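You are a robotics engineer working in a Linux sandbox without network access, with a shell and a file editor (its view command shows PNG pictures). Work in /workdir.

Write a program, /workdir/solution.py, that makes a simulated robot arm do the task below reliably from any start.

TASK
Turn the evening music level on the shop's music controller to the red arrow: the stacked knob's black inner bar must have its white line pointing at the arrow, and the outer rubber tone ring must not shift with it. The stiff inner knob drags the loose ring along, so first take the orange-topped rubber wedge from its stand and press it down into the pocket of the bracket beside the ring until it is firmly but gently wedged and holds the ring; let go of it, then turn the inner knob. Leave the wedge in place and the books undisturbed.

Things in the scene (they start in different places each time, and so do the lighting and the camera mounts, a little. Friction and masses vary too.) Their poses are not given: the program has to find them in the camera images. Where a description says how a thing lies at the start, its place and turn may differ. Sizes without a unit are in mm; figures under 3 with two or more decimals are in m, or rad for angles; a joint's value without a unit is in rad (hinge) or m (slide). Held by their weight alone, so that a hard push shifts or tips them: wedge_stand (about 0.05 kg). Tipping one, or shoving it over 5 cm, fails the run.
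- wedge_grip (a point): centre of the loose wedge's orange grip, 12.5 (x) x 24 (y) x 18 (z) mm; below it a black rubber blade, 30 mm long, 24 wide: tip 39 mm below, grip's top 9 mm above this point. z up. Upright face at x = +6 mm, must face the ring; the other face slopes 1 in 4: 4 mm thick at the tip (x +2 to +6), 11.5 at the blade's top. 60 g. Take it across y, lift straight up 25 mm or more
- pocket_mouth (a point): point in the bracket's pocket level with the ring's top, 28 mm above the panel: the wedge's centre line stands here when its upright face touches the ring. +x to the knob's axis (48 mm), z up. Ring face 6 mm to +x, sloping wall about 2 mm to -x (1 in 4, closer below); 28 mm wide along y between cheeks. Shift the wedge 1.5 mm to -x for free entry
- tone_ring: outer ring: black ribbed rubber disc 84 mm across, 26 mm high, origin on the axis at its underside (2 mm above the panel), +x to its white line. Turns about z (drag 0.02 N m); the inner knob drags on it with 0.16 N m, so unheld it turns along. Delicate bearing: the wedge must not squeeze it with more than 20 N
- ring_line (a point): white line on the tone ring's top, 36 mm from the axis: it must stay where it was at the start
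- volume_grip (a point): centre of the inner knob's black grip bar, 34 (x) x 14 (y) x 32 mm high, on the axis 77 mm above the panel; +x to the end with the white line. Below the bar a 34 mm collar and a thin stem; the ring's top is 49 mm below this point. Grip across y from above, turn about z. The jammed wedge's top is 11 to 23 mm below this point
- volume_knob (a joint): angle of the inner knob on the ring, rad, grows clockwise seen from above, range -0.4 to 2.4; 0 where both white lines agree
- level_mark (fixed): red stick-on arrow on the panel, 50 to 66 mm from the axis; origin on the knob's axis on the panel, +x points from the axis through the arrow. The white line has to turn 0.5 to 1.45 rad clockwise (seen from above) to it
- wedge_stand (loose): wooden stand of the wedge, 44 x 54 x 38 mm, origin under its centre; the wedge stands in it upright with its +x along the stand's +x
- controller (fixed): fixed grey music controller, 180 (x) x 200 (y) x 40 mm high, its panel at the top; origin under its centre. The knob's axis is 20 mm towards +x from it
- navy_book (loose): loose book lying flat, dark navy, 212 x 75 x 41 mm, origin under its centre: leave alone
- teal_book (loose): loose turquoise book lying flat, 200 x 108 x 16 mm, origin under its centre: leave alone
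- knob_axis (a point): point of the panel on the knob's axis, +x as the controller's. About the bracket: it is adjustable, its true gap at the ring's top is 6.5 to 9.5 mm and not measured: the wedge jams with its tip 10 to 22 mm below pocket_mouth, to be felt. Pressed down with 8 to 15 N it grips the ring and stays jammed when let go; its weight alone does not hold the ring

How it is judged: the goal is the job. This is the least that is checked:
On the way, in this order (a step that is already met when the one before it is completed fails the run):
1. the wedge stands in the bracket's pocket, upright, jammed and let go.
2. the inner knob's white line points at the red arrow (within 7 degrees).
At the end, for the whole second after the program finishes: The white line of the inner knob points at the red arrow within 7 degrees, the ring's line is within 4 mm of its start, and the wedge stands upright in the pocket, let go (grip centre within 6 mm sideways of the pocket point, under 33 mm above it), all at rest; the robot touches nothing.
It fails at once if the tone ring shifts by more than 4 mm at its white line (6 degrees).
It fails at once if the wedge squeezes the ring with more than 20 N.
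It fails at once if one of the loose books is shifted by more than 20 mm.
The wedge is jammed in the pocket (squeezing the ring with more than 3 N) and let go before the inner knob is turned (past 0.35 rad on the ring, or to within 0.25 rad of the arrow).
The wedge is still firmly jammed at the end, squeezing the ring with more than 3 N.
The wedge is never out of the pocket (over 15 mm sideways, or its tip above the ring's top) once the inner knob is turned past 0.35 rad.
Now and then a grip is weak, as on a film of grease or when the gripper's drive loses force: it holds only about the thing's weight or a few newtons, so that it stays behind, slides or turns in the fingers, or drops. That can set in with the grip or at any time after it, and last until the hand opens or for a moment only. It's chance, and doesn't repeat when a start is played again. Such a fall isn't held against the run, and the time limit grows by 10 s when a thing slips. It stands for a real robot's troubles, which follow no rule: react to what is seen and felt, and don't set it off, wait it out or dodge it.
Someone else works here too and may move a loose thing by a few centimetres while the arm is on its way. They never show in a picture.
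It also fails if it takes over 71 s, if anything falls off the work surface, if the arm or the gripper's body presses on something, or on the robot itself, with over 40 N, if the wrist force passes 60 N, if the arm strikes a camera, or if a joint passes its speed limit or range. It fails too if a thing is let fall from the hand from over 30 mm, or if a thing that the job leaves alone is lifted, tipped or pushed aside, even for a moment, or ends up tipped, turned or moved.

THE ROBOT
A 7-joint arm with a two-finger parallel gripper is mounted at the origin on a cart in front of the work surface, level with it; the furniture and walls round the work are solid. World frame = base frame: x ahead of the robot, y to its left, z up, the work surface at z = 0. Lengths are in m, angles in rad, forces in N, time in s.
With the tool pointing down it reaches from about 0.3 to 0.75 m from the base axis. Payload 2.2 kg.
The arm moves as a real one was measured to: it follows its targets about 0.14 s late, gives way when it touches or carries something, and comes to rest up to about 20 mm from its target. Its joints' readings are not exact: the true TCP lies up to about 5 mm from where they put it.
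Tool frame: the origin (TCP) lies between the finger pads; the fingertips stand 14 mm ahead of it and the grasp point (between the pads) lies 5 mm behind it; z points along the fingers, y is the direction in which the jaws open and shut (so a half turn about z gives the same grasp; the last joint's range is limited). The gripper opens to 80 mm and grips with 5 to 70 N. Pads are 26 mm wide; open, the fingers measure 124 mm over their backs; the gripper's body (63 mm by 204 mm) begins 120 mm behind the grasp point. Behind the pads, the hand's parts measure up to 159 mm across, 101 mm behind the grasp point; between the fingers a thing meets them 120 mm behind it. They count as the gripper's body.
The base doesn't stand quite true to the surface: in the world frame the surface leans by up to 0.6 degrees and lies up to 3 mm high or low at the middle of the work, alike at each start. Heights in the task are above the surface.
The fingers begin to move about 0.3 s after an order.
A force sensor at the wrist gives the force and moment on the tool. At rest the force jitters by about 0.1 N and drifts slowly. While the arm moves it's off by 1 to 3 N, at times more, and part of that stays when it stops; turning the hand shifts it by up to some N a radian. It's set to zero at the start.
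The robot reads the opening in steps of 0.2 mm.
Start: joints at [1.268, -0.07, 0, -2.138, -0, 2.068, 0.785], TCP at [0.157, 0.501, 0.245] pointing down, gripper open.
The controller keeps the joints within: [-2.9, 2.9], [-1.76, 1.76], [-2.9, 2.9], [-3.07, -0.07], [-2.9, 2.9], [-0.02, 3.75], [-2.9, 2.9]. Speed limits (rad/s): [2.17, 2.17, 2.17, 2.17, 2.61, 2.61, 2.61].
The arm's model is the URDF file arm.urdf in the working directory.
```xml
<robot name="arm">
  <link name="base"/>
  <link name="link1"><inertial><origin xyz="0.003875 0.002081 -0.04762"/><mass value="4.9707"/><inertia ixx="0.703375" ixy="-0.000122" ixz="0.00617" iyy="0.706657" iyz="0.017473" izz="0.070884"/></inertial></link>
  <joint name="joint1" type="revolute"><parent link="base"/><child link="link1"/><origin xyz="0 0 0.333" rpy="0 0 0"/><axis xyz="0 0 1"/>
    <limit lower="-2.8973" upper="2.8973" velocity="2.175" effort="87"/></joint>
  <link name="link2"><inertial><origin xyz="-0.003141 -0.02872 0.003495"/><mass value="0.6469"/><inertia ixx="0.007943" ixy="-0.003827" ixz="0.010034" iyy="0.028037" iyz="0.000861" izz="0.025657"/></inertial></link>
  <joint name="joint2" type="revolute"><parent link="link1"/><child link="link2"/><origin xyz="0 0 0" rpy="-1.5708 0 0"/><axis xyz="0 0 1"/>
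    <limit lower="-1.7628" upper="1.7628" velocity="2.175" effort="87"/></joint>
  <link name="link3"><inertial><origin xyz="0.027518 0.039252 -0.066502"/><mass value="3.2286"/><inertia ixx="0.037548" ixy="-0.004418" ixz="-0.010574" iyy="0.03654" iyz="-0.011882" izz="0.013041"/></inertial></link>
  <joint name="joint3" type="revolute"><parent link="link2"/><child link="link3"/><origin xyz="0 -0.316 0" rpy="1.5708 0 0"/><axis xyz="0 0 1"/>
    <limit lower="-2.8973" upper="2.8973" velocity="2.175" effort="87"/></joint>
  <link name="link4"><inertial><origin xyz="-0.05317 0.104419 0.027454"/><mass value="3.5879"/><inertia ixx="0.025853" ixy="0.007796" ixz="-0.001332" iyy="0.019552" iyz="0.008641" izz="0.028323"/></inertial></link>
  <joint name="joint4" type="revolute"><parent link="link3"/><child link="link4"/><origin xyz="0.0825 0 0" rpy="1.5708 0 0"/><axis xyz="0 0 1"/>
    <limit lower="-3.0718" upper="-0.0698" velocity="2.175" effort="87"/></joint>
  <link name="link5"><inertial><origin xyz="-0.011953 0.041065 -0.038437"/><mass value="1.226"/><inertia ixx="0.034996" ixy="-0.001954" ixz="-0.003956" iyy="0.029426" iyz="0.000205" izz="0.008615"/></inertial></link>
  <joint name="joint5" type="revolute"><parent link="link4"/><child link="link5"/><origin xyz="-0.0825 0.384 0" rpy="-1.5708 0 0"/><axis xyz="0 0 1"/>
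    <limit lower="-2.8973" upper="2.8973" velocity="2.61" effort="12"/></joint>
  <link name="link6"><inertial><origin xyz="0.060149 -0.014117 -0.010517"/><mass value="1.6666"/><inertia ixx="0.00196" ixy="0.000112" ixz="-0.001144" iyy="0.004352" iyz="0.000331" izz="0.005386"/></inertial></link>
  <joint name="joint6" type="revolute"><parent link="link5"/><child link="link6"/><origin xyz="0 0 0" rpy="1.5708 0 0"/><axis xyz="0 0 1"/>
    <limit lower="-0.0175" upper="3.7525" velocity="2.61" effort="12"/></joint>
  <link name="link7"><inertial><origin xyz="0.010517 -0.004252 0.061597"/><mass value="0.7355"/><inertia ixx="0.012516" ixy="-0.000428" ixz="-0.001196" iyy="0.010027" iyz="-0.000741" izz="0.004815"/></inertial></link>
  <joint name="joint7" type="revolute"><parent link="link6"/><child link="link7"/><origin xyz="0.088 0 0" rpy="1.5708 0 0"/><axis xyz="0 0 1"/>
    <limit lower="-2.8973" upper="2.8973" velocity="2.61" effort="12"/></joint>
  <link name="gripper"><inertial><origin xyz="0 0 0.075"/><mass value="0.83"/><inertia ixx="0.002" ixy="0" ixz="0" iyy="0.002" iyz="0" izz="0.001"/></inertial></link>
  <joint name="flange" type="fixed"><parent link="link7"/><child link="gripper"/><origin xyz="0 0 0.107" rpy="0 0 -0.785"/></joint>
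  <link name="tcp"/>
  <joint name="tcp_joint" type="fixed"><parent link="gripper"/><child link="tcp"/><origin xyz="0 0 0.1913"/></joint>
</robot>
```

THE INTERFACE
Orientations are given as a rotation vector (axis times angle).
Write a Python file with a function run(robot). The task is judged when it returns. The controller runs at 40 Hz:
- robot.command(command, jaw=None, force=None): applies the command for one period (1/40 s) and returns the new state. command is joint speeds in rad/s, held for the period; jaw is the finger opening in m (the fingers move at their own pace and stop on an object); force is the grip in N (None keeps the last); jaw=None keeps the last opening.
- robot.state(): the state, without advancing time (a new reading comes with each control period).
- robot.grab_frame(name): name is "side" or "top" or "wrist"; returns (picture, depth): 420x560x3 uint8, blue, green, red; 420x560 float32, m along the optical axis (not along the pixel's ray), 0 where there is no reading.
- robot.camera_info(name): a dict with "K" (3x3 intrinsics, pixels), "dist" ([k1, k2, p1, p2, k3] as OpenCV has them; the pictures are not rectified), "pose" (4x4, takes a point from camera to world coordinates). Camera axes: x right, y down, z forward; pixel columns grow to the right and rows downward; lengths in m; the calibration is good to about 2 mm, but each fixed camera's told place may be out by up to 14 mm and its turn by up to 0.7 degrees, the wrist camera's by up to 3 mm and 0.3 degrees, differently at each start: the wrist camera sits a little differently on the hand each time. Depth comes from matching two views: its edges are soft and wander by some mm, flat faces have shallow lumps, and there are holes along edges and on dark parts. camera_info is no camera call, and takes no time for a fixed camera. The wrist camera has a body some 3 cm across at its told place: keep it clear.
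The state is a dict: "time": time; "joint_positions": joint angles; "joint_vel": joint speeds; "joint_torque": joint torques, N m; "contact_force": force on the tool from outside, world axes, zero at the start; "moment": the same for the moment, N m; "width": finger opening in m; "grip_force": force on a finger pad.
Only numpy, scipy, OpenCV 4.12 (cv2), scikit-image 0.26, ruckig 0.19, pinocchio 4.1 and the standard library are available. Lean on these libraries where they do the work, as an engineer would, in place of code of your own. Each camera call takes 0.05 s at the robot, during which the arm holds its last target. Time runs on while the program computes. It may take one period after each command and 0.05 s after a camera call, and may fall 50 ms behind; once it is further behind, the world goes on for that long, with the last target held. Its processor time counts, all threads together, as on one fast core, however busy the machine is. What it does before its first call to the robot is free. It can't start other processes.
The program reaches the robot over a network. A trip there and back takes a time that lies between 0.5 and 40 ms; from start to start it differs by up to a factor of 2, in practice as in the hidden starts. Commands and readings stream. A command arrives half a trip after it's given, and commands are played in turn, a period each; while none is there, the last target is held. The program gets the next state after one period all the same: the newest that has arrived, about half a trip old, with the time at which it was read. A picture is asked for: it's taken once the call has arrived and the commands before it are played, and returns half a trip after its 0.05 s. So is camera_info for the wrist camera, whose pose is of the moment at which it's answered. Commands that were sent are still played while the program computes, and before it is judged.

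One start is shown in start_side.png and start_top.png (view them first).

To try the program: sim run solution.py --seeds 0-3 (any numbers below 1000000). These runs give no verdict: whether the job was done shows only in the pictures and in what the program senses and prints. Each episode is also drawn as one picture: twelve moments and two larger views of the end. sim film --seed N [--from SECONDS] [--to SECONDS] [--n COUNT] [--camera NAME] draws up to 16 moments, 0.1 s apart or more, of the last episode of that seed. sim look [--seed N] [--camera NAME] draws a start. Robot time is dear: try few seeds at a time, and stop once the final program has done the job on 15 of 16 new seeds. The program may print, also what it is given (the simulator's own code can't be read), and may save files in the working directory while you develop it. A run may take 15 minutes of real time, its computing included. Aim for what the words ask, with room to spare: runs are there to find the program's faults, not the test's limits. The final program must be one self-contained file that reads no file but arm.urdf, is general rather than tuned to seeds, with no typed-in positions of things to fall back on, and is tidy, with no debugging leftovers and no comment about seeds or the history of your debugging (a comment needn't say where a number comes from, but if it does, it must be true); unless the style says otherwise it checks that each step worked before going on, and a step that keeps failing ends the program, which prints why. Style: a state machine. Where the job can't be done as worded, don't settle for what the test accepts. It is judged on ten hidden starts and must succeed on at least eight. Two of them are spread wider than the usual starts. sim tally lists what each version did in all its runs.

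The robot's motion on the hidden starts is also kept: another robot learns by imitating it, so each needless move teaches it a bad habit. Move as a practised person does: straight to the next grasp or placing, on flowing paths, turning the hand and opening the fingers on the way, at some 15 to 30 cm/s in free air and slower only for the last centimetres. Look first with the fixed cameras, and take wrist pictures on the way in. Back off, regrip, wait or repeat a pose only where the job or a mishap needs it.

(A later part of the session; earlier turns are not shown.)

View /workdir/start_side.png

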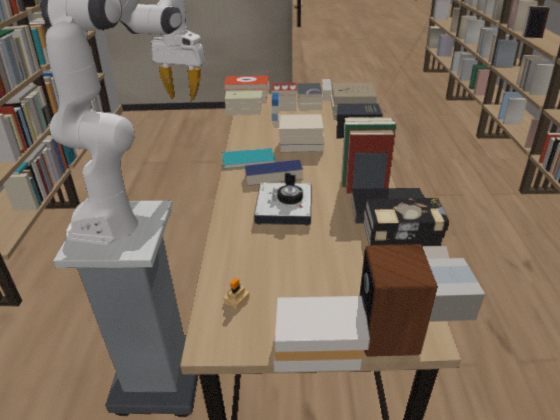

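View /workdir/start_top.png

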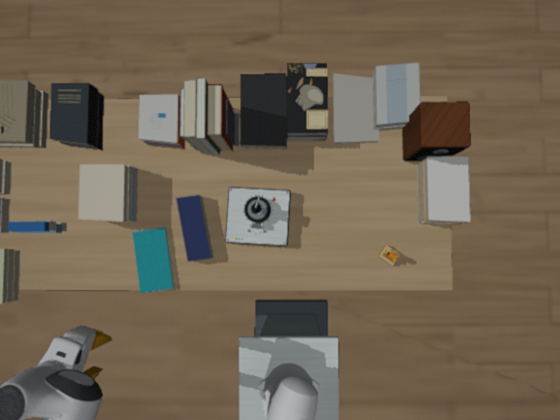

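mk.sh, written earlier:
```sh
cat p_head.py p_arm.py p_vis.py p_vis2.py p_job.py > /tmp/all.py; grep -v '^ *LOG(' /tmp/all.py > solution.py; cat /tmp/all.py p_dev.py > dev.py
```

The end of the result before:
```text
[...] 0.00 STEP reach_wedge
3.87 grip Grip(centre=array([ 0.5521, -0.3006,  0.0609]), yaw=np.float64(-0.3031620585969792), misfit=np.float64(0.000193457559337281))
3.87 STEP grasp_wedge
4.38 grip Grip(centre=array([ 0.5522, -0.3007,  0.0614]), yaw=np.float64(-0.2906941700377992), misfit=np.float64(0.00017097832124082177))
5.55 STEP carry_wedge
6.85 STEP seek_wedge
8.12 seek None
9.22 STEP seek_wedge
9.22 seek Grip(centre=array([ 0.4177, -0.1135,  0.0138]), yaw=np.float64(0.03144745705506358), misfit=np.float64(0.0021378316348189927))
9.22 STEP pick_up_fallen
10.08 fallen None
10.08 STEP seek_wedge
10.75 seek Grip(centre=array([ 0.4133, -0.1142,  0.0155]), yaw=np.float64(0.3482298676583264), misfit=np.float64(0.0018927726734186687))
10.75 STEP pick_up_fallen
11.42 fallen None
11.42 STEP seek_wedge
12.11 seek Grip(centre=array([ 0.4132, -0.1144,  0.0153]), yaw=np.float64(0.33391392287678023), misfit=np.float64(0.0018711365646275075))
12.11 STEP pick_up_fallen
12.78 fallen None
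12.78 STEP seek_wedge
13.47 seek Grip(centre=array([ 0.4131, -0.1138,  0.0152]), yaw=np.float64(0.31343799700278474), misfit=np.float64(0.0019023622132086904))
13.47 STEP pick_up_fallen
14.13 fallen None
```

```bash
cd /workdir; cat > full.py <<'E'
import pickle,sys,cv2,numpy as np
I=[]
for a in sys.argv[1:]:
    i,k=a.split(':');fr=[f for f in pickle.load(open(f'd/r{i}.pkl','rb'))['frames'] if f[0]=='wrist']
    I+=[fr[int(j)][1][0] for j in k.split(',')]
while len(I)%3: I.append(I[0]*0)
cv2.imwrite('pics/a.png',np.vstack([np.hstack(I[i:i+3]) for i in range(0,len(I),3)]))
E
python3 full.py 15:3,4,5 16:3,4,5; ls -t pics | head -4
```

View /workdir/pics/a.png

```bash
cd /workdir; sim film --seed 5 --from 5.9 --to 7.6 --n 12 --camera top
```

```text
a.png
a16.png
a15.png
film_27_6.png
```

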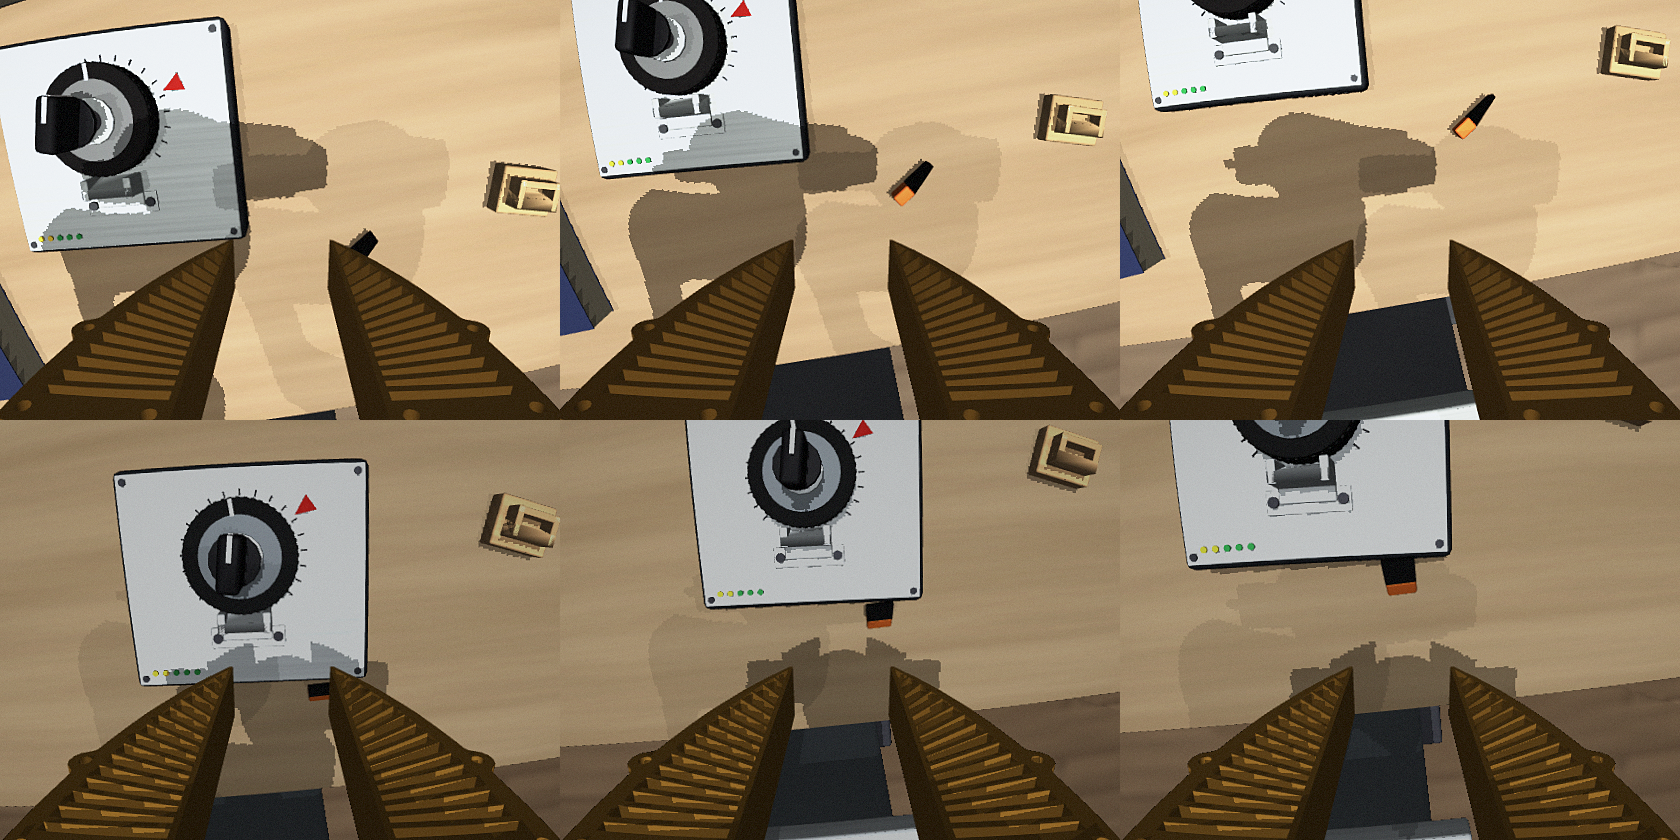

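```text
picture: /workdir/pics/part_1_5.png
```

```bash
cd /workdir; cat > t8.py <<'E'
exec(open('t2.py').read().rsplit('if __name__',1)[0])
R_,fr,view=load(15);I=[]
v=view(4);h=cv2.cvtColor(v.picture,cv2.COLOR_BGR2HSV);print(v.picture[196,344],h[196,344],h[190,350],h[120,490],h[100,400])
for k in (1,2,4):
    v=view(k);p=v.picture.copy();p[v.orange()>0]=(255,0,255);I.append(p[130:330,200:400])
cv2.imwrite('pics/a.png',cv2.resize(np.hstack(I),None,fx=2.5,fy=2.5,interpolation=0))
R_,fr,view=load(12);a=[l for l in R_['log'] if l[1]=='axis'][0][2];I=[]
for k in range(3,13):
    v=view(k);b=find_axis(v,a);y=find_line(v,b+BAR_TOP*UP,.003,.015);hy=np.arctan2(v.pose[1,0],v.pose[0,0])+np.pi/2
    print(k,dg(wrap(np.array(y))),dg(hy))
    g=b+BAR_TOP*UP+np.arange(.02,-.02,-.0001)[:,None,None]*heading(y[0])+np.arange(.008,-.008,-.0001)[None,:,None]*heading(y[0]+np.pi/2)
    I.append(np.clip(v.sample(v.grey,g)*2,0,255).astype(np.uint8))
cv2.imwrite('pics/b.png',np.hstack(I))
E
python3 -W ignore t8.py
```

View /workdir/pics/a.png

View /workdir/pics/b.png

```text
[ 66 149 232] [ 15 182 232] [ 11 205 247] [ 17 109 229] [ 18  87 224]
3 [-21.1 -19.5] -11.8
4 [-21.2 -18.2] -11.2
5 [-22.5 -17.3] -11.4
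6 [-24.3 -22.8] -22.9
7 [-85.1 -86.3] -82.5
8 [-84.9 -88.5] -83.4
9 [-80.2 -80.1] -78.4
10 [-77.8 -78.3] -78.4
11 [-82.2 -83. ] -80.4
12 [-80.3 -80.8] -78.2
```

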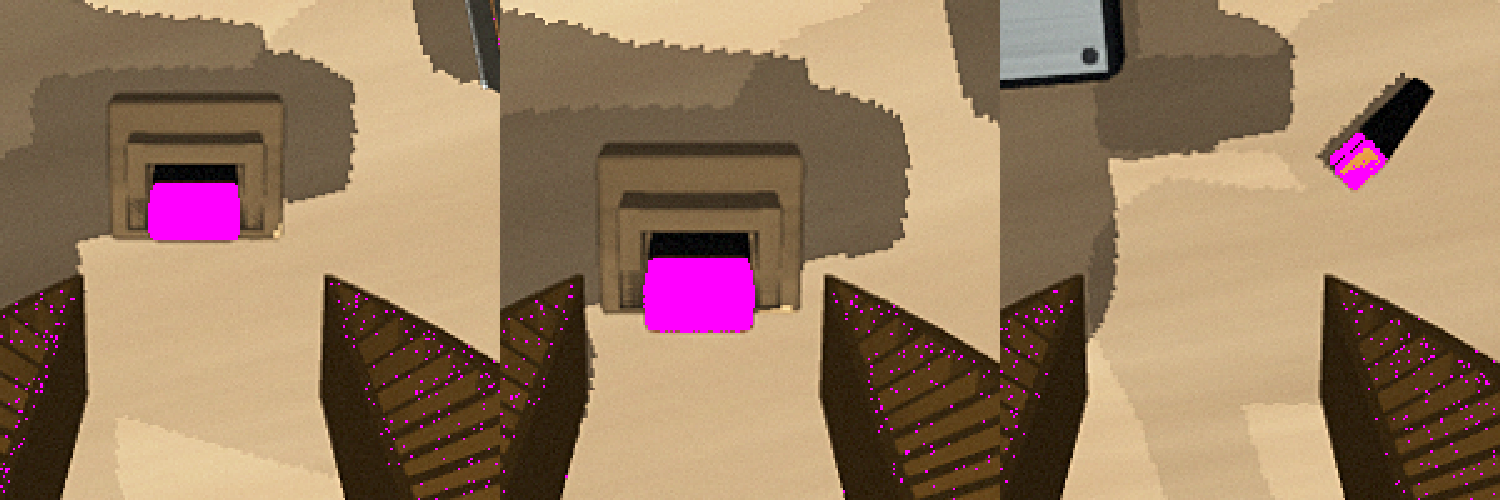

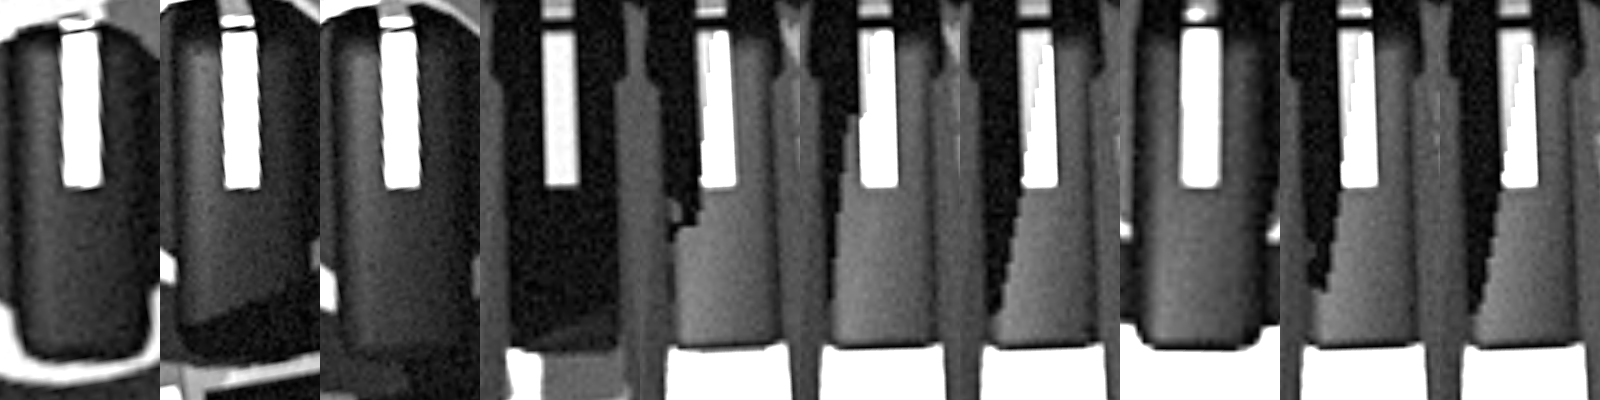

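```bash
cd /workdir; cat > rp.py <<'E'
def rep(f,*pairs):
    s=open(f).read()
    for a,b in pairs:
        assert a in s,(f,a)
        s=s.replace(a,b)
    open(f,'w').write(s)
def between(f,a,b,new):
    s=open(f).read();i=s.index(a);j=s.index(b,i) if b else len(s);open(f,'w').write(s[:i]+new+s[j:])
E
python3 - <<'E'
from rp import *
rep('p_vis.py',("return cv2.inRange(hsv, (5, 160, 55), (15, 255, 255))","return cv2.inRange(hsv, (4, 155, 50), (14, 255, 255)) | cv2.inRange(hsv, (4, 145, 205), (18, 255, 255))"),
('''    """A wedge lying on a broad face: its grip's centre, and its turn from upright as yaw, then pitch."""
    centre: np.ndarray
    yaw: float
    pitch: float
''','''    """A wedge lying flat: its grip's centre, and its attitude as turns about z, y and z again."""
    centre: np.ndarray
    yaw: float
    pitch: float
    spin: float
'''))
between('p_vis.py',"def find_panel_slope","def find_arrow",'''def find_panel_slope(view, axis):
    """The panel's rise per unit of x and of y, as this view has it."""
    distance = view.distance(axis)
    points = view.points[(distance > 50 * MM) & (distance < 90 * MM) & (np.abs(view.height - axis[2]) < 2.5 * MM)][::3] - axis
    plane = np.linalg.lstsq(np.c_[points[:, :2], np.ones(len(points))], points[:, 2], rcond=None)[0]
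    return np.r_[np.clip(plane[:2], -0.025, 0.025), 0.0]


''')
rep('p_vis.py',('''"""A white line that runs outwards on a black top: the bearing of its middle, and its own direction."""''','''"""Bearing of a white line that runs outwards from the centre on a black top."""'''))
between('p_vis.py',"    if not np.isfinite(across).all():","def orange_patch",'''    return wrap(angle + np.arctan(np.median(across / radii))) if np.isfinite(across).all() else None


def find_bar_yaw(view, axis):
    top = axis + BAR_TOP * UP - (BAR_TOP - RING_TOP) * find_panel_slope(view, axis)
    return find_line(view, top, 8 * MM, 15 * MM)


def find_ring_yaw(view, axis):
    return find_line(view, axis + RING_TOP * UP, 33 * MM, 39 * MM)


''')
between('p_vis2.py',"def find_fallen_wedge",None,'''def find_fallen_wedge(view, guess):
    """The blade shows which way the wedge points; the kink where it meets the grip, which face is the sloping one."""
    blob = orange_patch(view, guess, 0.06)
    if blob is None:
        return None
    z = np.nanpercentile(view.height[blob], 70)
    flat = view.on_level(view.rays, z)
    grip = flat[blob & (view.height > z - 3 * MM)].mean(0)
    dark = (view.picture.max(2) < 62) & (np.linalg.norm(flat - grip, axis=2) < 44 * MM) & ~(np.abs(view.height - z + 4 * MM) > 7 * MM)
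    blade = max(blobs(np.uint8(dark & ~blob), 150), key=np.sum, default=None)
    if blade is None:
        return None
    outline = flat[blade | (blob & (view.height > z - 5 * MM))]
    pointing = bearing(flat[blade].mean(0) - grip)
    along, across, _ = ((outline - grip) @ pin.rpy.rpyToMatrix(0, 0, pointing)).T
    stations = np.arange(-5, 35, 2) * MM
    cuts = [across[np.abs(along - station) < MM] for station in stations]
    LOG('fallen', grip, pointing, [(round(c.min() * 1e3, 1), round(c.max() * 1e3, 1)) for c in cuts if len(c)])
    if min(map(len, cuts)) < 3:
        return None
    right, left = np.array([(cut.min(), cut.max()) for cut in cuts]).T

    if np.median(left - right) < 16 * MM:
        on_grip = stations < 8 * MM
        kinks = [np.polyfit(stations[on_grip], edge[on_grip], 1)[0] - np.polyfit(stations[~on_grip], edge[~on_grip], 1)[0]
                 for edge in (left, -right)]
        LOG('kinks', kinks)
        upright_side = 1 if kinks[0] < kinks[1] else -1
        pointing += np.arctan(np.polyfit(stations, left if upright_side > 0 else right, 1)[0])
        return Fallen(grip - GRIP_HALF[1] * UP, pointing, -np.pi / 2, upright_side * np.pi / 2)

    if not 20 * MM < np.median(left - right) < 30 * MM:
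        return None
    along, across, rise = ((view.points[blade | blob] - grip) @ pin.rpy.rpyToMatrix(0, 0, pointing)).T
    parts = [(np.abs(across) < 8 * MM) & (along > low * MM) & (along < high * MM) for low, high in ((-5, 5), (13, 33))]
    if min(part.sum() for part in parts) < 40:
        return None
    grip_slope, blade_slope = (np.polyfit(along[part], rise[part], 1)[0] for part in parts)
    LOG('slopes', grip_slope, blade_slope)
    centre = grip - GRIP_HALF[0] * UP
    if grip_slope - blade_slope > 0.125:
        return Fallen(centre, pointing, -np.pi / 2 - np.arctan(blade_slope + 0.25), np.pi)
    return Fallen(centre, pointing, -np.pi / 2 - np.arctan(blade_slope), 0.0)


''')
between('p_job.py',"        place = self.stand.centre + pin","        yaw = self.arm.goal[3]\n",'''        stand_yaw = self.stand.yaw - fallen.spin
        place = self.stand.centre + pin.rpy.rpyToMatrix(0, 0, stand_yaw) @ lying.T @ (pick - fallen.centre)
        plans = []
        for at_pick, at_place in product(range(-3, 4), repeat=2):
            if (at_pick - at_place) % 2 == 0:
                pitch = lean * (-1) ** abs(at_pick)
                plans.append((hand_pose(pick, fallen.yaw + at_pick * np.pi, pitch),
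                              hand_pose(place, stand_yaw + at_place * np.pi, -pitch)))
''')
rep('p_job.py',("self.slope = find_panel_slope(view, self.axis, self.pocket_yaw)","self.slope = find_panel_slope(view, self.axis) @ heading(self.pocket_yaw)"),
("        pick = fallen.centre + 3 * MM * lying[:, 2] - GRIP_HALF[0] * UP -","        pick = fallen.centre + 3 * MM * lying[:, 2] - GRIP_HALF[0] * UP -"),
("        self.feel_down(pick[2] - 4 * MM)","        self.feel_down(pick[2])"),
("        if arm.goal[2] < pick[2] + 7 * MM and self.close_fingers() and not self.wedge_gone():","        if arm.goal[2] < pick[2] + 7 * MM and self.close_fingers() and arm.width > 7 * MM:"),
("            if not arm.run(unless=self.wedge_gone):\n                arm.brake()","            if not arm.run(unless=lambda: arm.width < 5 * MM):\n                arm.brake()"),
("        side = heading(self.stand.yaw + np.pi / 2)","        side = heading(self.stand.yaw + np.pi / 2)"),
("            if self.arm.can_follow([raised(pick)","            if abs(pick[3]) < 4.5 and self.arm.can_follow([raised(pick)") if 0 else ("def raised","def raised"),
)
rep('p_head.py',("from dataclasses import dataclass\n","from dataclasses import dataclass\nfrom itertools import product\n"),("from scipy.spatial.transform import Rotation\n",""))
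E
python3 -W ignore t7.py; sh mk.sh; (cat dev.py; echo DELAY=0.55; cat drop.py) > exp.py; sim run exp.py --seeds 5 | grep -v drawn;  python3 show.py 17 | grep -v press
```

```text
8 [-18.45 -18.93 -17.65 -20.85 -88.16 -87.95]
9 [  3.95   4.23   4.01   2.54 -49.38 -49.14]
10 [-22.21 -21.8  -21.12 -23.56 -74.93 -74.84]
11 [ -6.69  -4.47  -5.    -4.92  -5.38 -60.38 -60.12]
12 [-20.27 -18.65 -20.79 -23.03 -85.3  -86.27 -80.43 -78.83 -82.8  -80.62 -79.02 -84.51 -81.9  -79.8 ]
13 [-20.74 -19.22 -20.98 -21.52 -75.26 -74.98]
14 [-10.43 -10.51 -10.24 -12.83 -58.1  -58.46]
seed 5: ran (38.47 s, 0.08 s of it while the program computed)
  peaks (forces smoothed over 0.04 s; joint_speed as a share of its limit): {'wrist_N': 14.5, 'joint_speed': 0.82}
  printed:
    Trying again: the wedge slipped out of the fingers.
    Trying again: the wedge wasn't in view.
    Done: the line is 0.6 degrees off the arrow, the ring has shifted 0.2.
    rec 17
1 run
0.00 STEP survey
0.00 STEP reach_wedge
3.83 grip Grip(centre=array([ 0.5207, -0.3268,  0.0591]), yaw=np.float64(-0.2522211425311074), misfit=np.float64(9.333342212111384e-05))
3.83 STEP grasp_wedge
4.32 grip Grip(centre=array([ 0.5206, -0.3267,  0.0586]), yaw=np.float64(-0.25309589065113336), misfit=np.float64(8.769405755798654e-05))
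5.48 STEP carry_wedge
6.78 STEP seek_wedge
8.06 seek None
9.15 STEP seek_wedge
9.15 seek Grip(centre=array([ 0.4824, -0.1536,  0.0153]), yaw=np.float64(0.5566397312288967), misfit=np.float64(0.0012037637426882788))
9.15 STEP pick_up_fallen
10.07 fallen [ 0.4803 -0.1516  0.0243] -0.9029122308775593 [(np.float64(-4.7), np.float64(5.9)), (np.float64(-4.8), np.float64(5.8)), (np.float64(-5.4), np.float64(5.7)), (np.float64(-5.6), np.float64(5.0)), (np.float64(-6.2), np.float64(4.9)), (np.float64(-5.7), np.float64(4.8)), (np.float64(-5.8), np.float64(4.1)), (np.float64(-6.0), np.float64(4.0)), (np.float64(-5.5), np.float64(4.5)), (np.float64(-5.5), np.float64(4.9)), (np.float64(-5.1), np.float64(5.3)), (np.float64(-4.7), np.float64(5.2)), (np.float64(-4.2), np.float64(4.6)), (np.float64(-4.4), np.float64(4.4)), (np.float64(-3.9), np.float64(4.4)), (np.float64(-3.4), np.float64(4.3)), (np.float64(-3.0), np.float64(4.1)), (np.float64(-2.6), np.float64(3.4)), (np.float64(-2.7), np.float64(3.4)), (np.float64(-2.2), np.float64(2.7))]
10.07 kinks [np.float64(-0.07773017156929068), np.float64(0.26340877157323567)]
10.07 fallen Fallen(centre=array([ 0.4803, -0.1516,  0.0123]), yaw=np.float64(-0.9596236425745334), pitch=-1.5707963267948966, spin=1.5707963267948966)
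10.07 plan [ 0.4782 -0.1485  0.0251  2.182   0.7854] [ 0.5174 -0.3391  0.0624  1.3177 -0.7854]
14.33 felt [ 0.0002 -0.0005  0.0016 -0.0006  0.0009] [ 0.1751 -0.2188  1.4419]
15.06 STEP stand_wedge_up
19.51 placed [-0.0007  0.0003 -0.0013 -0.0029 -0.0008] [ 0.4387 -0.0139  1.3734]
22.61 STEP reach_wedge
23.23 grip Grip(centre=array([ 0.5199, -0.3276,  0.0581]), yaw=np.float64(-0.2537762605471894), misfit=np.float64(0.00012425372248505516))
23.23 STEP grasp_wedge
23.73 grip Grip(centre=array([ 0.5199, -0.3271,  0.0585]), yaw=np.float64(-0.2519041703310485), misfit=np.float64(7.41350628952532e-05))
24.92 STEP carry_wedge
26.99 axis [0.6484 0.0175 0.0417]
26.99 found [np.float64(-0.09932689134236952), np.float64(-1.3027728841235147), np.float64(-0.36566887532622516), np.float64(-0.08252248008424168)]
26.99 heldfit [-0.8658 -5.1867 -0.0447] [-0.0486  0.0463 -0.0112  0.0032]
26.99 STEP aim_wedge
27.93 axis [0.648  0.0183 0.0417]
27.93 heldfit [-0.8842 -5.2432 -0.0498] [-0.0784  0.0751 -0.0186  0.0052]
27.93 aim [-0.3157  0.7981 -0.0131  0.      5.0702] -0.0014578480886926104
28.27 STEP lower_wedge
29.72 touch 0.022044136555987054 [-0.9988 -0.3292  4.3285]
32.49 axis [0.648  0.0182 0.0413]
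32.49 seated [ 0.178  -0.7568 16.6463] 0.022761853465645715 0.02235365617275239 13.712385345494253 0.00011510603699409598
32.49 STEP grasp_bar
33.86 STEP try_ring
34.43 axis [0.6482 0.0181 0.0416]
34.43 trial 0.00019960499691684674 0
34.43 STEP turn_knob
35.77 turned [-0.9581 -2.5507  2.276 ] [ 0.1132  0.0121 -0.0435]
35.77 axis [0.6481 0.018  0.0415]
35.77 bar 0.006060132153715259 0.018939867846284653
35.77 STEP withdraw
37.02 axis [0.6485 0.0178 0.0418]
```

```bash
cd /workdir; f(){ grep -v -e drawn -e printed -e '^[0-9] run'; }
(cat dev.py; echo DELAY=-0.0; sed 's/lifts\[0\] + DELAY/lifts[0] + DELAY - 0.001/' drop.py) > exp.py; sim run exp.py --seeds 7 | f
(cat dev.py; echo DELAY=0.35; cat drop.py) > exp.py; sim run exp.py --seeds 8-9 | f
(cat dev.py; echo DELAY=2.2; cat drop.py) > exp.py; sim run exp.py --seeds 10 | f
(cat dev.py; cat <<'E'
_p = Job.press_wedge
def press_wedge(s):
    global PRESS_FORCE, WORKING_FORCE
    PRESS_FORCE, WORKING_FORCE = (13.0, 8.0) if s.failures else (10.3, 0.01)
    return _p(s)
Job.press_wedge = press_wedge
E
) > exp.py; sim run exp.py --seeds 11 | f
```

```text
seed 7: ran (23.62 s)
  peaks (forces smoothed over 0.04 s; joint_speed as a share of its limit): {'wrist_N': 14.23, 'joint_speed': 0.48}
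    Trying again: the wedge slipped out of the fingers.
    Done: the line is 1.8 degrees off the arrow, the ring has shifted 0.0.
    rec 18
seed 8: ran (1.82 s, 0.05 s of it while the program computed)
  peaks (forces smoothed over 0.04 s; joint_speed as a share of its limit): {'wrist_N': 0.03, 'joint_speed': 0.0}
    Stopped: the top camera doesn't show the wedge.
    rec 19
seed 9: ran (36.38 s, 0.05 s of it while the program computed)
  peaks (forces smoothed over 0.04 s; joint_speed as a share of its limit): {'wrist_N': 18.82, 'joint_speed': 0.93}
    Trying again: the wedge slipped out of the fingers.
    Trying again: the wedge wasn't in view.
    Trying again: the fingers didn't grip the fallen wedge.
    Trying again: the bracket, the arrow or a white line wasn't seen.
    Trying again: the bracket, the arrow or a white line wasn't seen.
    Trying again: the bracket, the arrow or a white line wasn't seen.
    Stopped: the bracket, the arrow or a white line wasn't seen, 4 times.
    rec 20
seed 10: ran (11.22 s, 0.07 s of it while the program computed)
  peaks (forces smoothed over 0.04 s; joint_speed as a share of its limit): {'wrist_N': 2.6, 'joint_speed': 0.53}
    Trying again: the wedge slipped out of the fingers.
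    Stopped: the fallen wedge lies where the arm can't set it upright.
    rec 21
seed 11: ran (22.18 s)
  peaks (forces smoothed over 0.04 s; joint_speed as a share of its limit): {'wrist_N': 15.1, 'joint_speed': 0.48}
    Trying again: the wedge wasn't pressed home.
    Done: the line is 1.4 degrees off the arrow, the ring has shifted -0.4.
    rec 22
```

```bash
cd /workdir; python3 show.py 20 | grep -v press | cut -c1-200 | sed -n '7,45p';python3 show.py 21 | grep -v press | cut -c1-200 | tail -12; python3 - <<'E'
import pickle,cv2,numpy as np
R=pickle.load(open('d/r19.pkl','rb'));im=[f for f in R['frames'] if f[0]=='top'][0][1][0]
cv2.imwrite('pics/b.png',cv2.resize(im[130:330,100:460],None,fx=4,fy=4,interpolation=0))
print([len([f for f in pickle.load(open(f'd/r{i}.pkl','rb'))['frames']]) for i in (20,21)])
E
python3 full.py 20:3,4,5,6,7,-1 21:-3,-2,-1
```

View /workdir/pics/b.png

View /workdir/pics/a.png

```text
5.03 STEP seek_wedge
5.78 seek None
6.88 STEP seek_wedge
6.88 seek Grip(centre=array([0.3854, 0.2139, 0.0232]), yaw=np.float64(0.7259863606818207), misfit=np.float64(0.0013188338257876242))
6.88 STEP pick_up_fallen
7.99 fallen [0.378  0.2157 0.0215] 1.1420704973880553 [(np.float64(-11.4), np.float64(11.4)), (np.float64(-11.6), np.float64(11.2)), (np.float64(-11.5), np.float64(11.5)), (np.float64(-11.7), np.float
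7.99 slopes -0.26033358531733924 -0.24069321377187677
7.99 fallen Fallen(centre=array([0.378 , 0.2157, 0.0153]), yaw=np.float64(1.1420704973880553), pitch=np.float64(-1.3345959899467834), spin=0.0)
7.99 plan [ 0.3774  0.2144  0.0288  1.1421 -0.6673] [0.4791 0.3097 0.0702 0.2095 0.6673]
11.08 felt [ 0.0007  0.0004  0.002   0.0028 -0.0015] [-0.4077  0.1707  1.0977]
15.11 STEP seek_wedge
16.06 seek Grip(centre=array([0.358 , 0.2248, 0.0131]), yaw=np.float64(0.8571943738235199), misfit=np.float64(0.0016535912171786297))
16.06 STEP pick_up_fallen
16.85 fallen [0.3588 0.2254 0.0218] 1.123517559978331 [(np.float64(-11.4), np.float64(11.2)), (np.float64(-11.2), np.float64(11.9)), (np.float64(-10.9), np.float64(11.4)), (np.float64(-10.7), np.float
16.85 slopes -0.29282988285335015 -0.27059413207531996
16.85 fallen Fallen(centre=array([0.3588, 0.2254, 0.0155]), yaw=np.float64(1.123517559978331), pitch=np.float64(-1.3065308124037687), spin=0.0)
16.85 plan [ 0.3583  0.2245  0.0291  1.1235 -0.6533] [0.4791 0.3097 0.0703 0.2095 0.6533]
19.94 felt [-0.0001  0.0003  0.0008  0.0015  0.0004] [-0.4066 -0.5195  1.3236]
20.57 STEP stand_wedge_up
24.77 placed [-0.0008 -0.0002 -0.0022 -0.002   0.0042] [ 0.3844 -0.2102 -1.8552]
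27.07 STEP reach_wedge
27.67 grip Grip(centre=array([0.4236, 0.2977, 0.0146]), yaw=np.float64(0.19957539175958994), misfit=np.float64(0.0018001641914519107))
27.67 STEP grasp_wedge
28.36 grip Grip(centre=array([0.4212, 0.2999, 0.0139]), yaw=np.float64(0.19114165214784107), misfit=np.float64(0.0005488965575260212))
29.55 STEP carry_wedge
32.10 axis [ 0.6754 -0.0898  0.0444]
32.10 found [None, np.float64(-1.1218194764549303), np.float64(0.058161404219711166), np.float64(0.2680985777349285)]
32.10 STEP carry_wedge
32.97 axis [ 0.6755 -0.09    0.0443]
32.97 found [None, np.float64(-1.1199449223557352), np.float64(0.05754715661300125), np.float64(0.2678052223443843)]
32.97 STEP carry_wedge
33.83 axis [ 0.6754 -0.09    0.0443]
33.83 found [None, np.float64(-1.1199836906382141), np.float64(0.057263032227807376), np.float64(0.26879714345231553)]
33.83 STEP carry_wedge
34.69 axis [ 0.6754 -0.09    0.0443]
34.69 found [None, np.float64(-1.121122860740627), np.float64(0.0599951303327817), np.float64(0.26831017183124084)]
2.43 grip Grip(centre=array([0.4049, 0.2278, 0.0618]), yaw=np.float64(0.48580381120560645), misfit=np.float64(0.00016361999371453494))
3.62 STEP carry_wedge
5.65 axis [ 0.634  -0.0872  0.0403]
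5.65 found [np.float64(-0.16311015400670464), np.float64(-1.3247367260570624), np.float64(-0.374684777912762), np.float64(-0.1800304928331773)]
5.65 heldfit [-0.8502 -4.3657 -0.0389] [-0.0601  0.0567 -0.0132  0.0041]
5.65 STEP aim_wedge
6.57 STEP seek_wedge
7.88 seek Grip(centre=array([ 0.4463, -0.0304,  0.0038]), yaw=np.float64(0.013533716270986762), misfit=np.float64(0.0007764764986784669))
7.88 STEP pick_up_fallen
9.47 fallen [ 0.4492 -0.0293  0.0132] -3.100737307947328 [(np.float64(-11.2), np.float64(11.0)), (np.float64(-11.1), np.float64(11.4)), (np.float64(-11.4), np.float64(11.1)), (np.float64(-11.1), np.fl
9.47 slopes -0.028167470626638904 -0.262969407206444
9.47 fallen Fallen(centre=array([ 0.4492, -0.0293,  0.007 ]), yaw=np.float64(-3.100737307947328), pitch=np.float64(-1.557827646690381), spin=3.141592653589793)
[15, 8]
```

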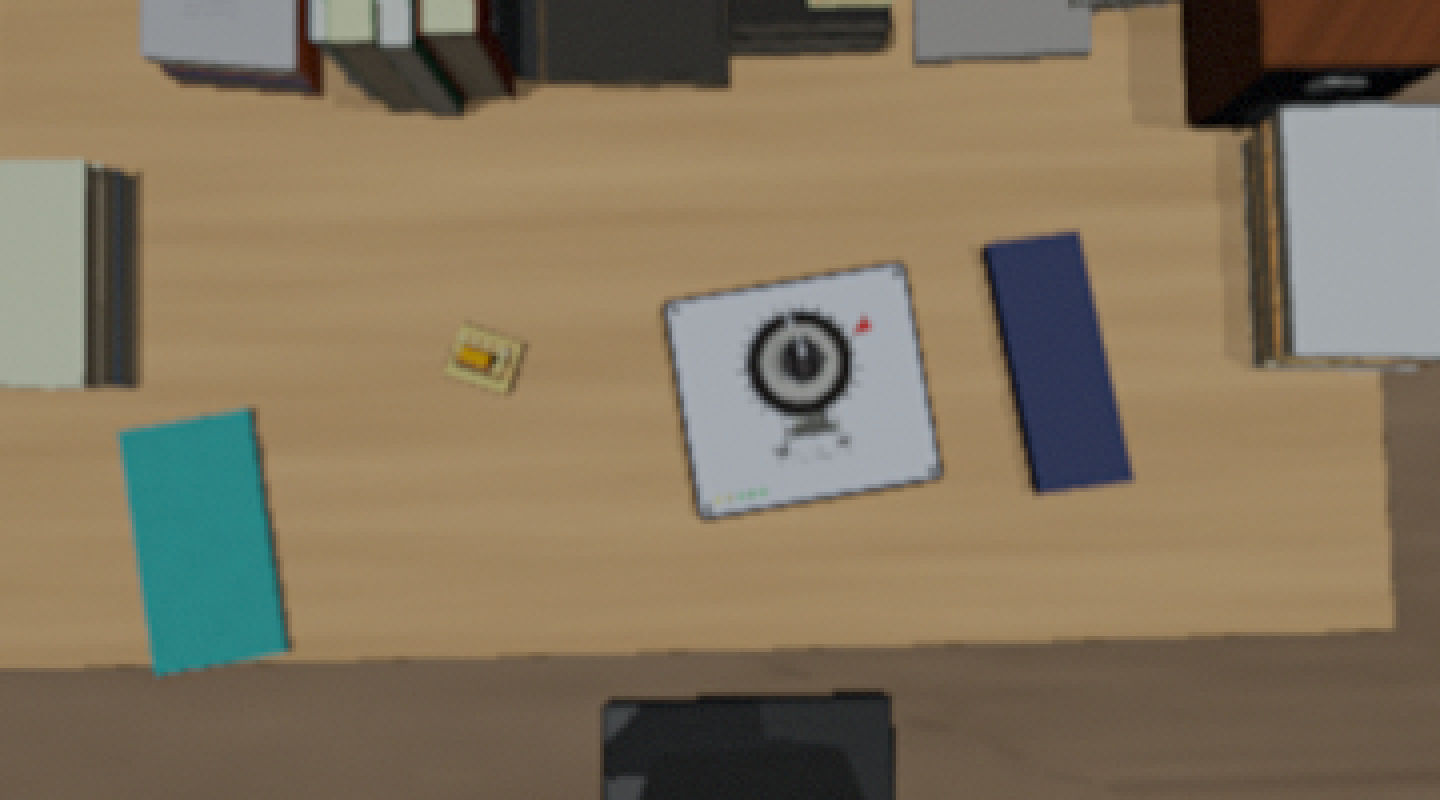

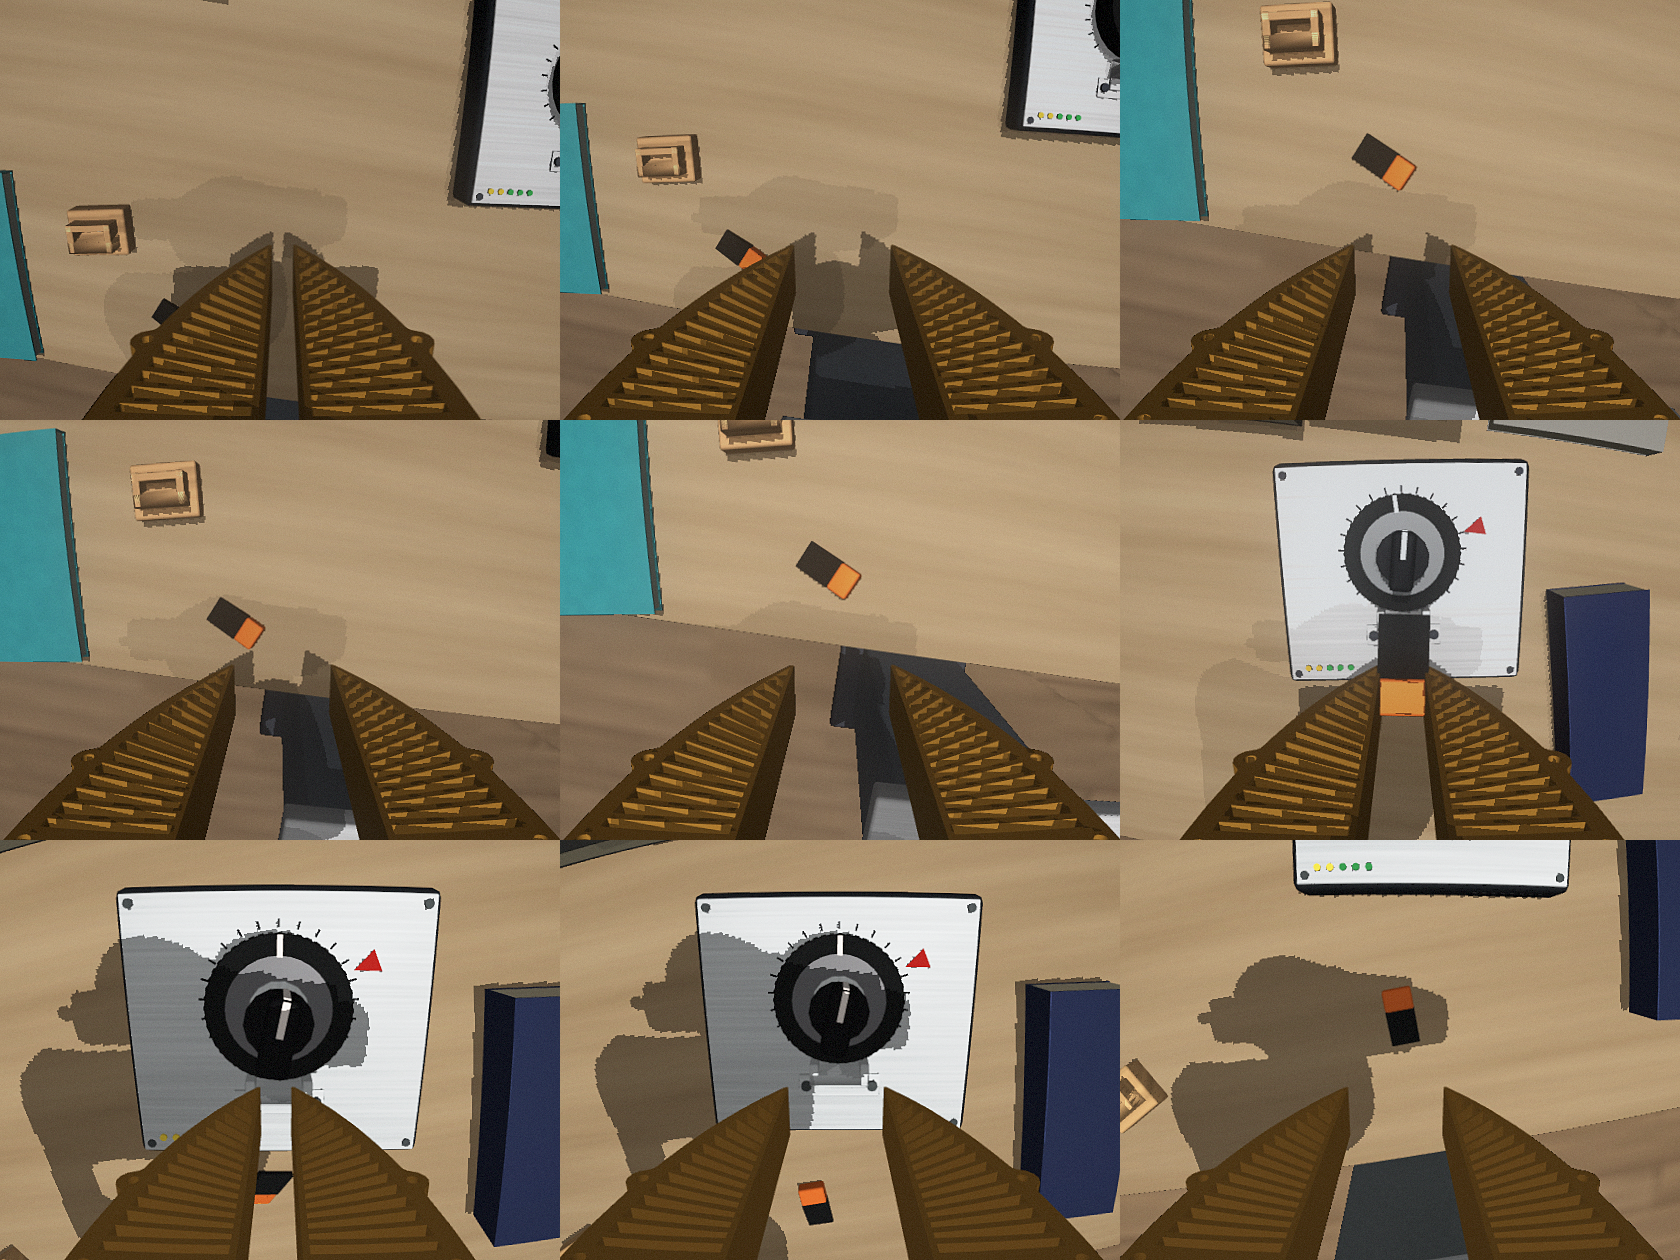

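```bash
cd /workdir; python3 - <<'E'
import pickle,numpy as np
from probe import fk
np.set_printoptions(precision=1,suppress=True)
R=pickle.load(open('d/r20.pkl','rb'))
for s,c,j in R['states'][::4]:
    if 10.6<s['time']<13 or 19.8<s['time']<21.6 or 23.5<s['time']<25.6: print('%.2f'%s['time'],fk(s['joint_positions'])[:3,3]*1e3,s['contact_force'],'%.1f %.1f'%(s['width']*1e3,s['grip_force']),j)
E
sim film --seed 9 --from 19.9 --to 27 --n 16 --camera wrist; rm d/cap*.pkl; sim run cap.py --seeds 100-123 | grep -c ran
```

```text
10.63 [376.8 214.9  40.6] [-0.5 -0.8 -0.7] 40.0 0.0 0.04000000000000001
10.73 [377.1 214.9  38. ] [-0.3 -0.8 -0.3] 40.0 0.0 0.04000000000000001
10.83 [378.8 214.9  36.3] [-0.1 -0.5 -0.1] 40.0 0.0 0.04000000000000001
10.93 [379.7 214.9  34.6] [-0.2 -1.  -0. ] 40.0 0.0 0.04000000000000001
11.03 [378.9 214.8  32.1] [-0.2 -0.6 -0.3] 40.0 0.0 0.04000000000000001
11.13 [377.4 214.8  29.3] [-1.  -0.7 -0.1] 40.0 0.0 0.0
11.23 [377.2 214.8  28.8] [-0.3 -0.8 -0.4] 40.0 0.0 0.0
11.33 [378.1 214.9  29.8] [-0.2 -0.8 -0.2] 40.0 0.0 0.0
11.43 [379.1 215.3  31.4] [-0.6 -0.6 -0.3] 38.8 0.0 0.0
11.53 [379.7 215.7  32.6] [-0.3 -0.7  0. ] 30.7 0.2 0.0
11.63 [379.7 215.7  32.6] [-0.1 -1.  -0.5] 21.0 6.4 0.0
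11.73 [380.  215.7  32.9] [ 0.8 -0.3  2. ] 11.3 2.8 0.0
11.83 [380.2 215.7  33.1] [ 0.6 -1.   2. ] 2.2 2.5 0.0
11.93 [380.1 215.7  33.1] [ 0.2 -1.5  1.6] 0.5 2.6 0.0
12.03 [380.1 215.7  33.1] [ 0.2 -1.3  1.9] 0.5 2.6 0.0
12.13 [380.  215.7  33. ] [ 0.3 -0.9  2. ] 0.5 2.7 0.0
12.23 [380.  215.7  33. ] [ 0.5 -1.3  1.7] 0.5 2.7 0.0
12.33 [380.  215.7  33. ] [ 0.9 -0.9  2.2] 0.5 2.7 0.0
12.43 [379.9 215.7  33. ] [ 0.5 -0.9  2.1] 0.5 2.8 0.0
12.53 [379.9 215.7  33. ] [ 0.4 -1.   2.1] 0.5 2.8 0.04000000000000001
12.63 [379.8 215.6  33. ] [ 0.6 -1.1  2.1] 0.5 2.8 0.04000000000000001
12.73 [379.8 215.6  33. ] [ 0.6 -1.2  2.2] 0.5 2.9 0.04000000000000001
12.83 [379.8 215.5  32.9] [ 0.5 -1.6  2.8] 5.2 1.7 0.04000000000000001
12.93 [379.8 215.3  32.8] [ 0.9 -1.7  3.6] 14.4 1.9 0.04000000000000001
19.87 [359.3 224.7  31.6] [-0.5 -0.5  0.1] 40.0 0.0 0.04000000000000001
19.97 [358.  224.7  29.4] [-0.7 -0.6 -0.1] 40.0 0.0 0.0
20.07 [357.4 224.5  28.3] [-0.2 -0.5 -0. ] 40.0 0.0 0.0
20.17 [357.5 224.6  28.5] [-0.3 -0.7 -0.3] 40.0 0.0 0.0
20.27 [358.  224.8  29.2] [-0.3 -0.8 -0.3] 39.8 0.0 0.0
20.37 [358.7 225.1  30.2] [-0.6 -0.8 -0.1] 33.1 0.0 0.0
20.47 [359.1 225.2  30.8] [-0.5 -0.8 -0.4] 23.5 0.6 0.0
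20.57 [359.2 225.   30.9] [-0.5 -0.6 -0.5] 18.1 39.8 0.0
20.67 [359.2 225.   30.9] [-0.4 -1.  -0.6] 18.1 39.8 0.0
20.77 [359.9 224.5  32.8] [-0.4 -1.4 -2.1] 18.1 39.8 0.0
20.87 [361.  223.8  41.2] [-0.1 -0.5 -2.3] 18.1 39.8 0.0
20.97 [361.7 223.9  59.7] [-0.  -1.1 -3. ] 18.1 39.8 0.0
21.07 [362.2 224.7  87.6] [ 0.3 -0.9 -1.2] 18.1 39.8 0.0
21.17 [361.5 226.2 120. ] [-0.9  0.6 -1.3] 18.1 39.8 0.0
21.27 [359.6 226.3 150. ] [-0.3 -0.6 -0.1] 18.1 39.8 0.0
21.37 [355.9 226.  172.3] [-1.6 -1.2  0.4] 18.1 39.8 0.0
21.47 [354.3 224.9 185. ] [-1.5 -0.4  0.8] 18.1 39.8 0.0
21.57 [356.8 223.8 188.2] [-1.5 -2.6 -1.2] 18.1 39.8 0.0
23.57 [486.2 314.   92.9] [ 0.3 -0.6  1.8] 17.5 40.0 0.0
23.67 [490.7 315.8 112.3] [-0.5 -0.8  3.6] 17.5 40.0 0.0
23.77 [484.9 312.3 109.5] [-1.7 -1.5  1.3] 17.5 40.0 0.0
23.87 [478.3 308.8  91.6] [-1.9 -2.6 -2. ] 17.5 40.0 0.0
23.97 [477.  308.   75.2] [-1.7 -2.4 -4.4] 17.5 40.0 0.0
24.07 [478.7 308.9  72.2] [-2.3 -2.3 -2.6] 17.5 40.0 0.0
24.17 [482.2 310.7  79.1] [-1.6 -1.7 -1. ] 17.5 40.0 0.0
24.27 [484.3 311.9  85.5] [-0.8 -1.4  0.3] 17.5 40.0 0.0
24.37 [483.5 311.7  85.4] [-1.4 -1.8 -0.2] 17.5 40.0 0.0
24.47 [480.4 310.2  79.8] [-1.3 -2.2 -1.1] 17.5 40.0 0.0
24.57 [479.1 309.4  72.2] [-1.3 -1.6 -2. ] 17.5 40.0 0.0
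24.67 [479.4 309.5  68. ] [-1.6 -1.9 -2. ] 17.5 40.0 0.0
24.77 [480.  309.9  68.5] [-1.6 -1.8 -0.8] 17.5 40.0 0.0
24.87 [480.3 310.   69.4] [-1.4 -1.4 -0.6] 17.5 40.0 0.04000000000000001
24.97 [480.2 309.9  69. ] [-2.2 -1.8 -0.9] 17.5 40.0 0.04000000000000001
25.07 [479.9 309.8  68.4] [-1.8 -1.7 -1.1] 17.5 40.0 0.04000000000000001
25.17 [479.9 309.8  68.3] [-1.9 -1.8 -0.7] 22.5 1.1 0.04000000000000001
25.27 [479.9 309.8  68.3] [-1.8 -1.7 -0.6] 31.6 0.0 0.04000000000000001
25.37 [480.2 309.9  68.5] [-2.  -2.  -0.7] 38.8 0.0 0.04000000000000001
25.47 [482.2 310.5  72.1] [-2.1 -2.  -0.7] 39.8 0.0 0.04000000000000001
25.57 [486.6 311.6  79.8] [-2.4 -1.7 -0.6] 40.0 0.0 0.04000000000000001
picture: /workdir/pics/part_2_9.png
24
```

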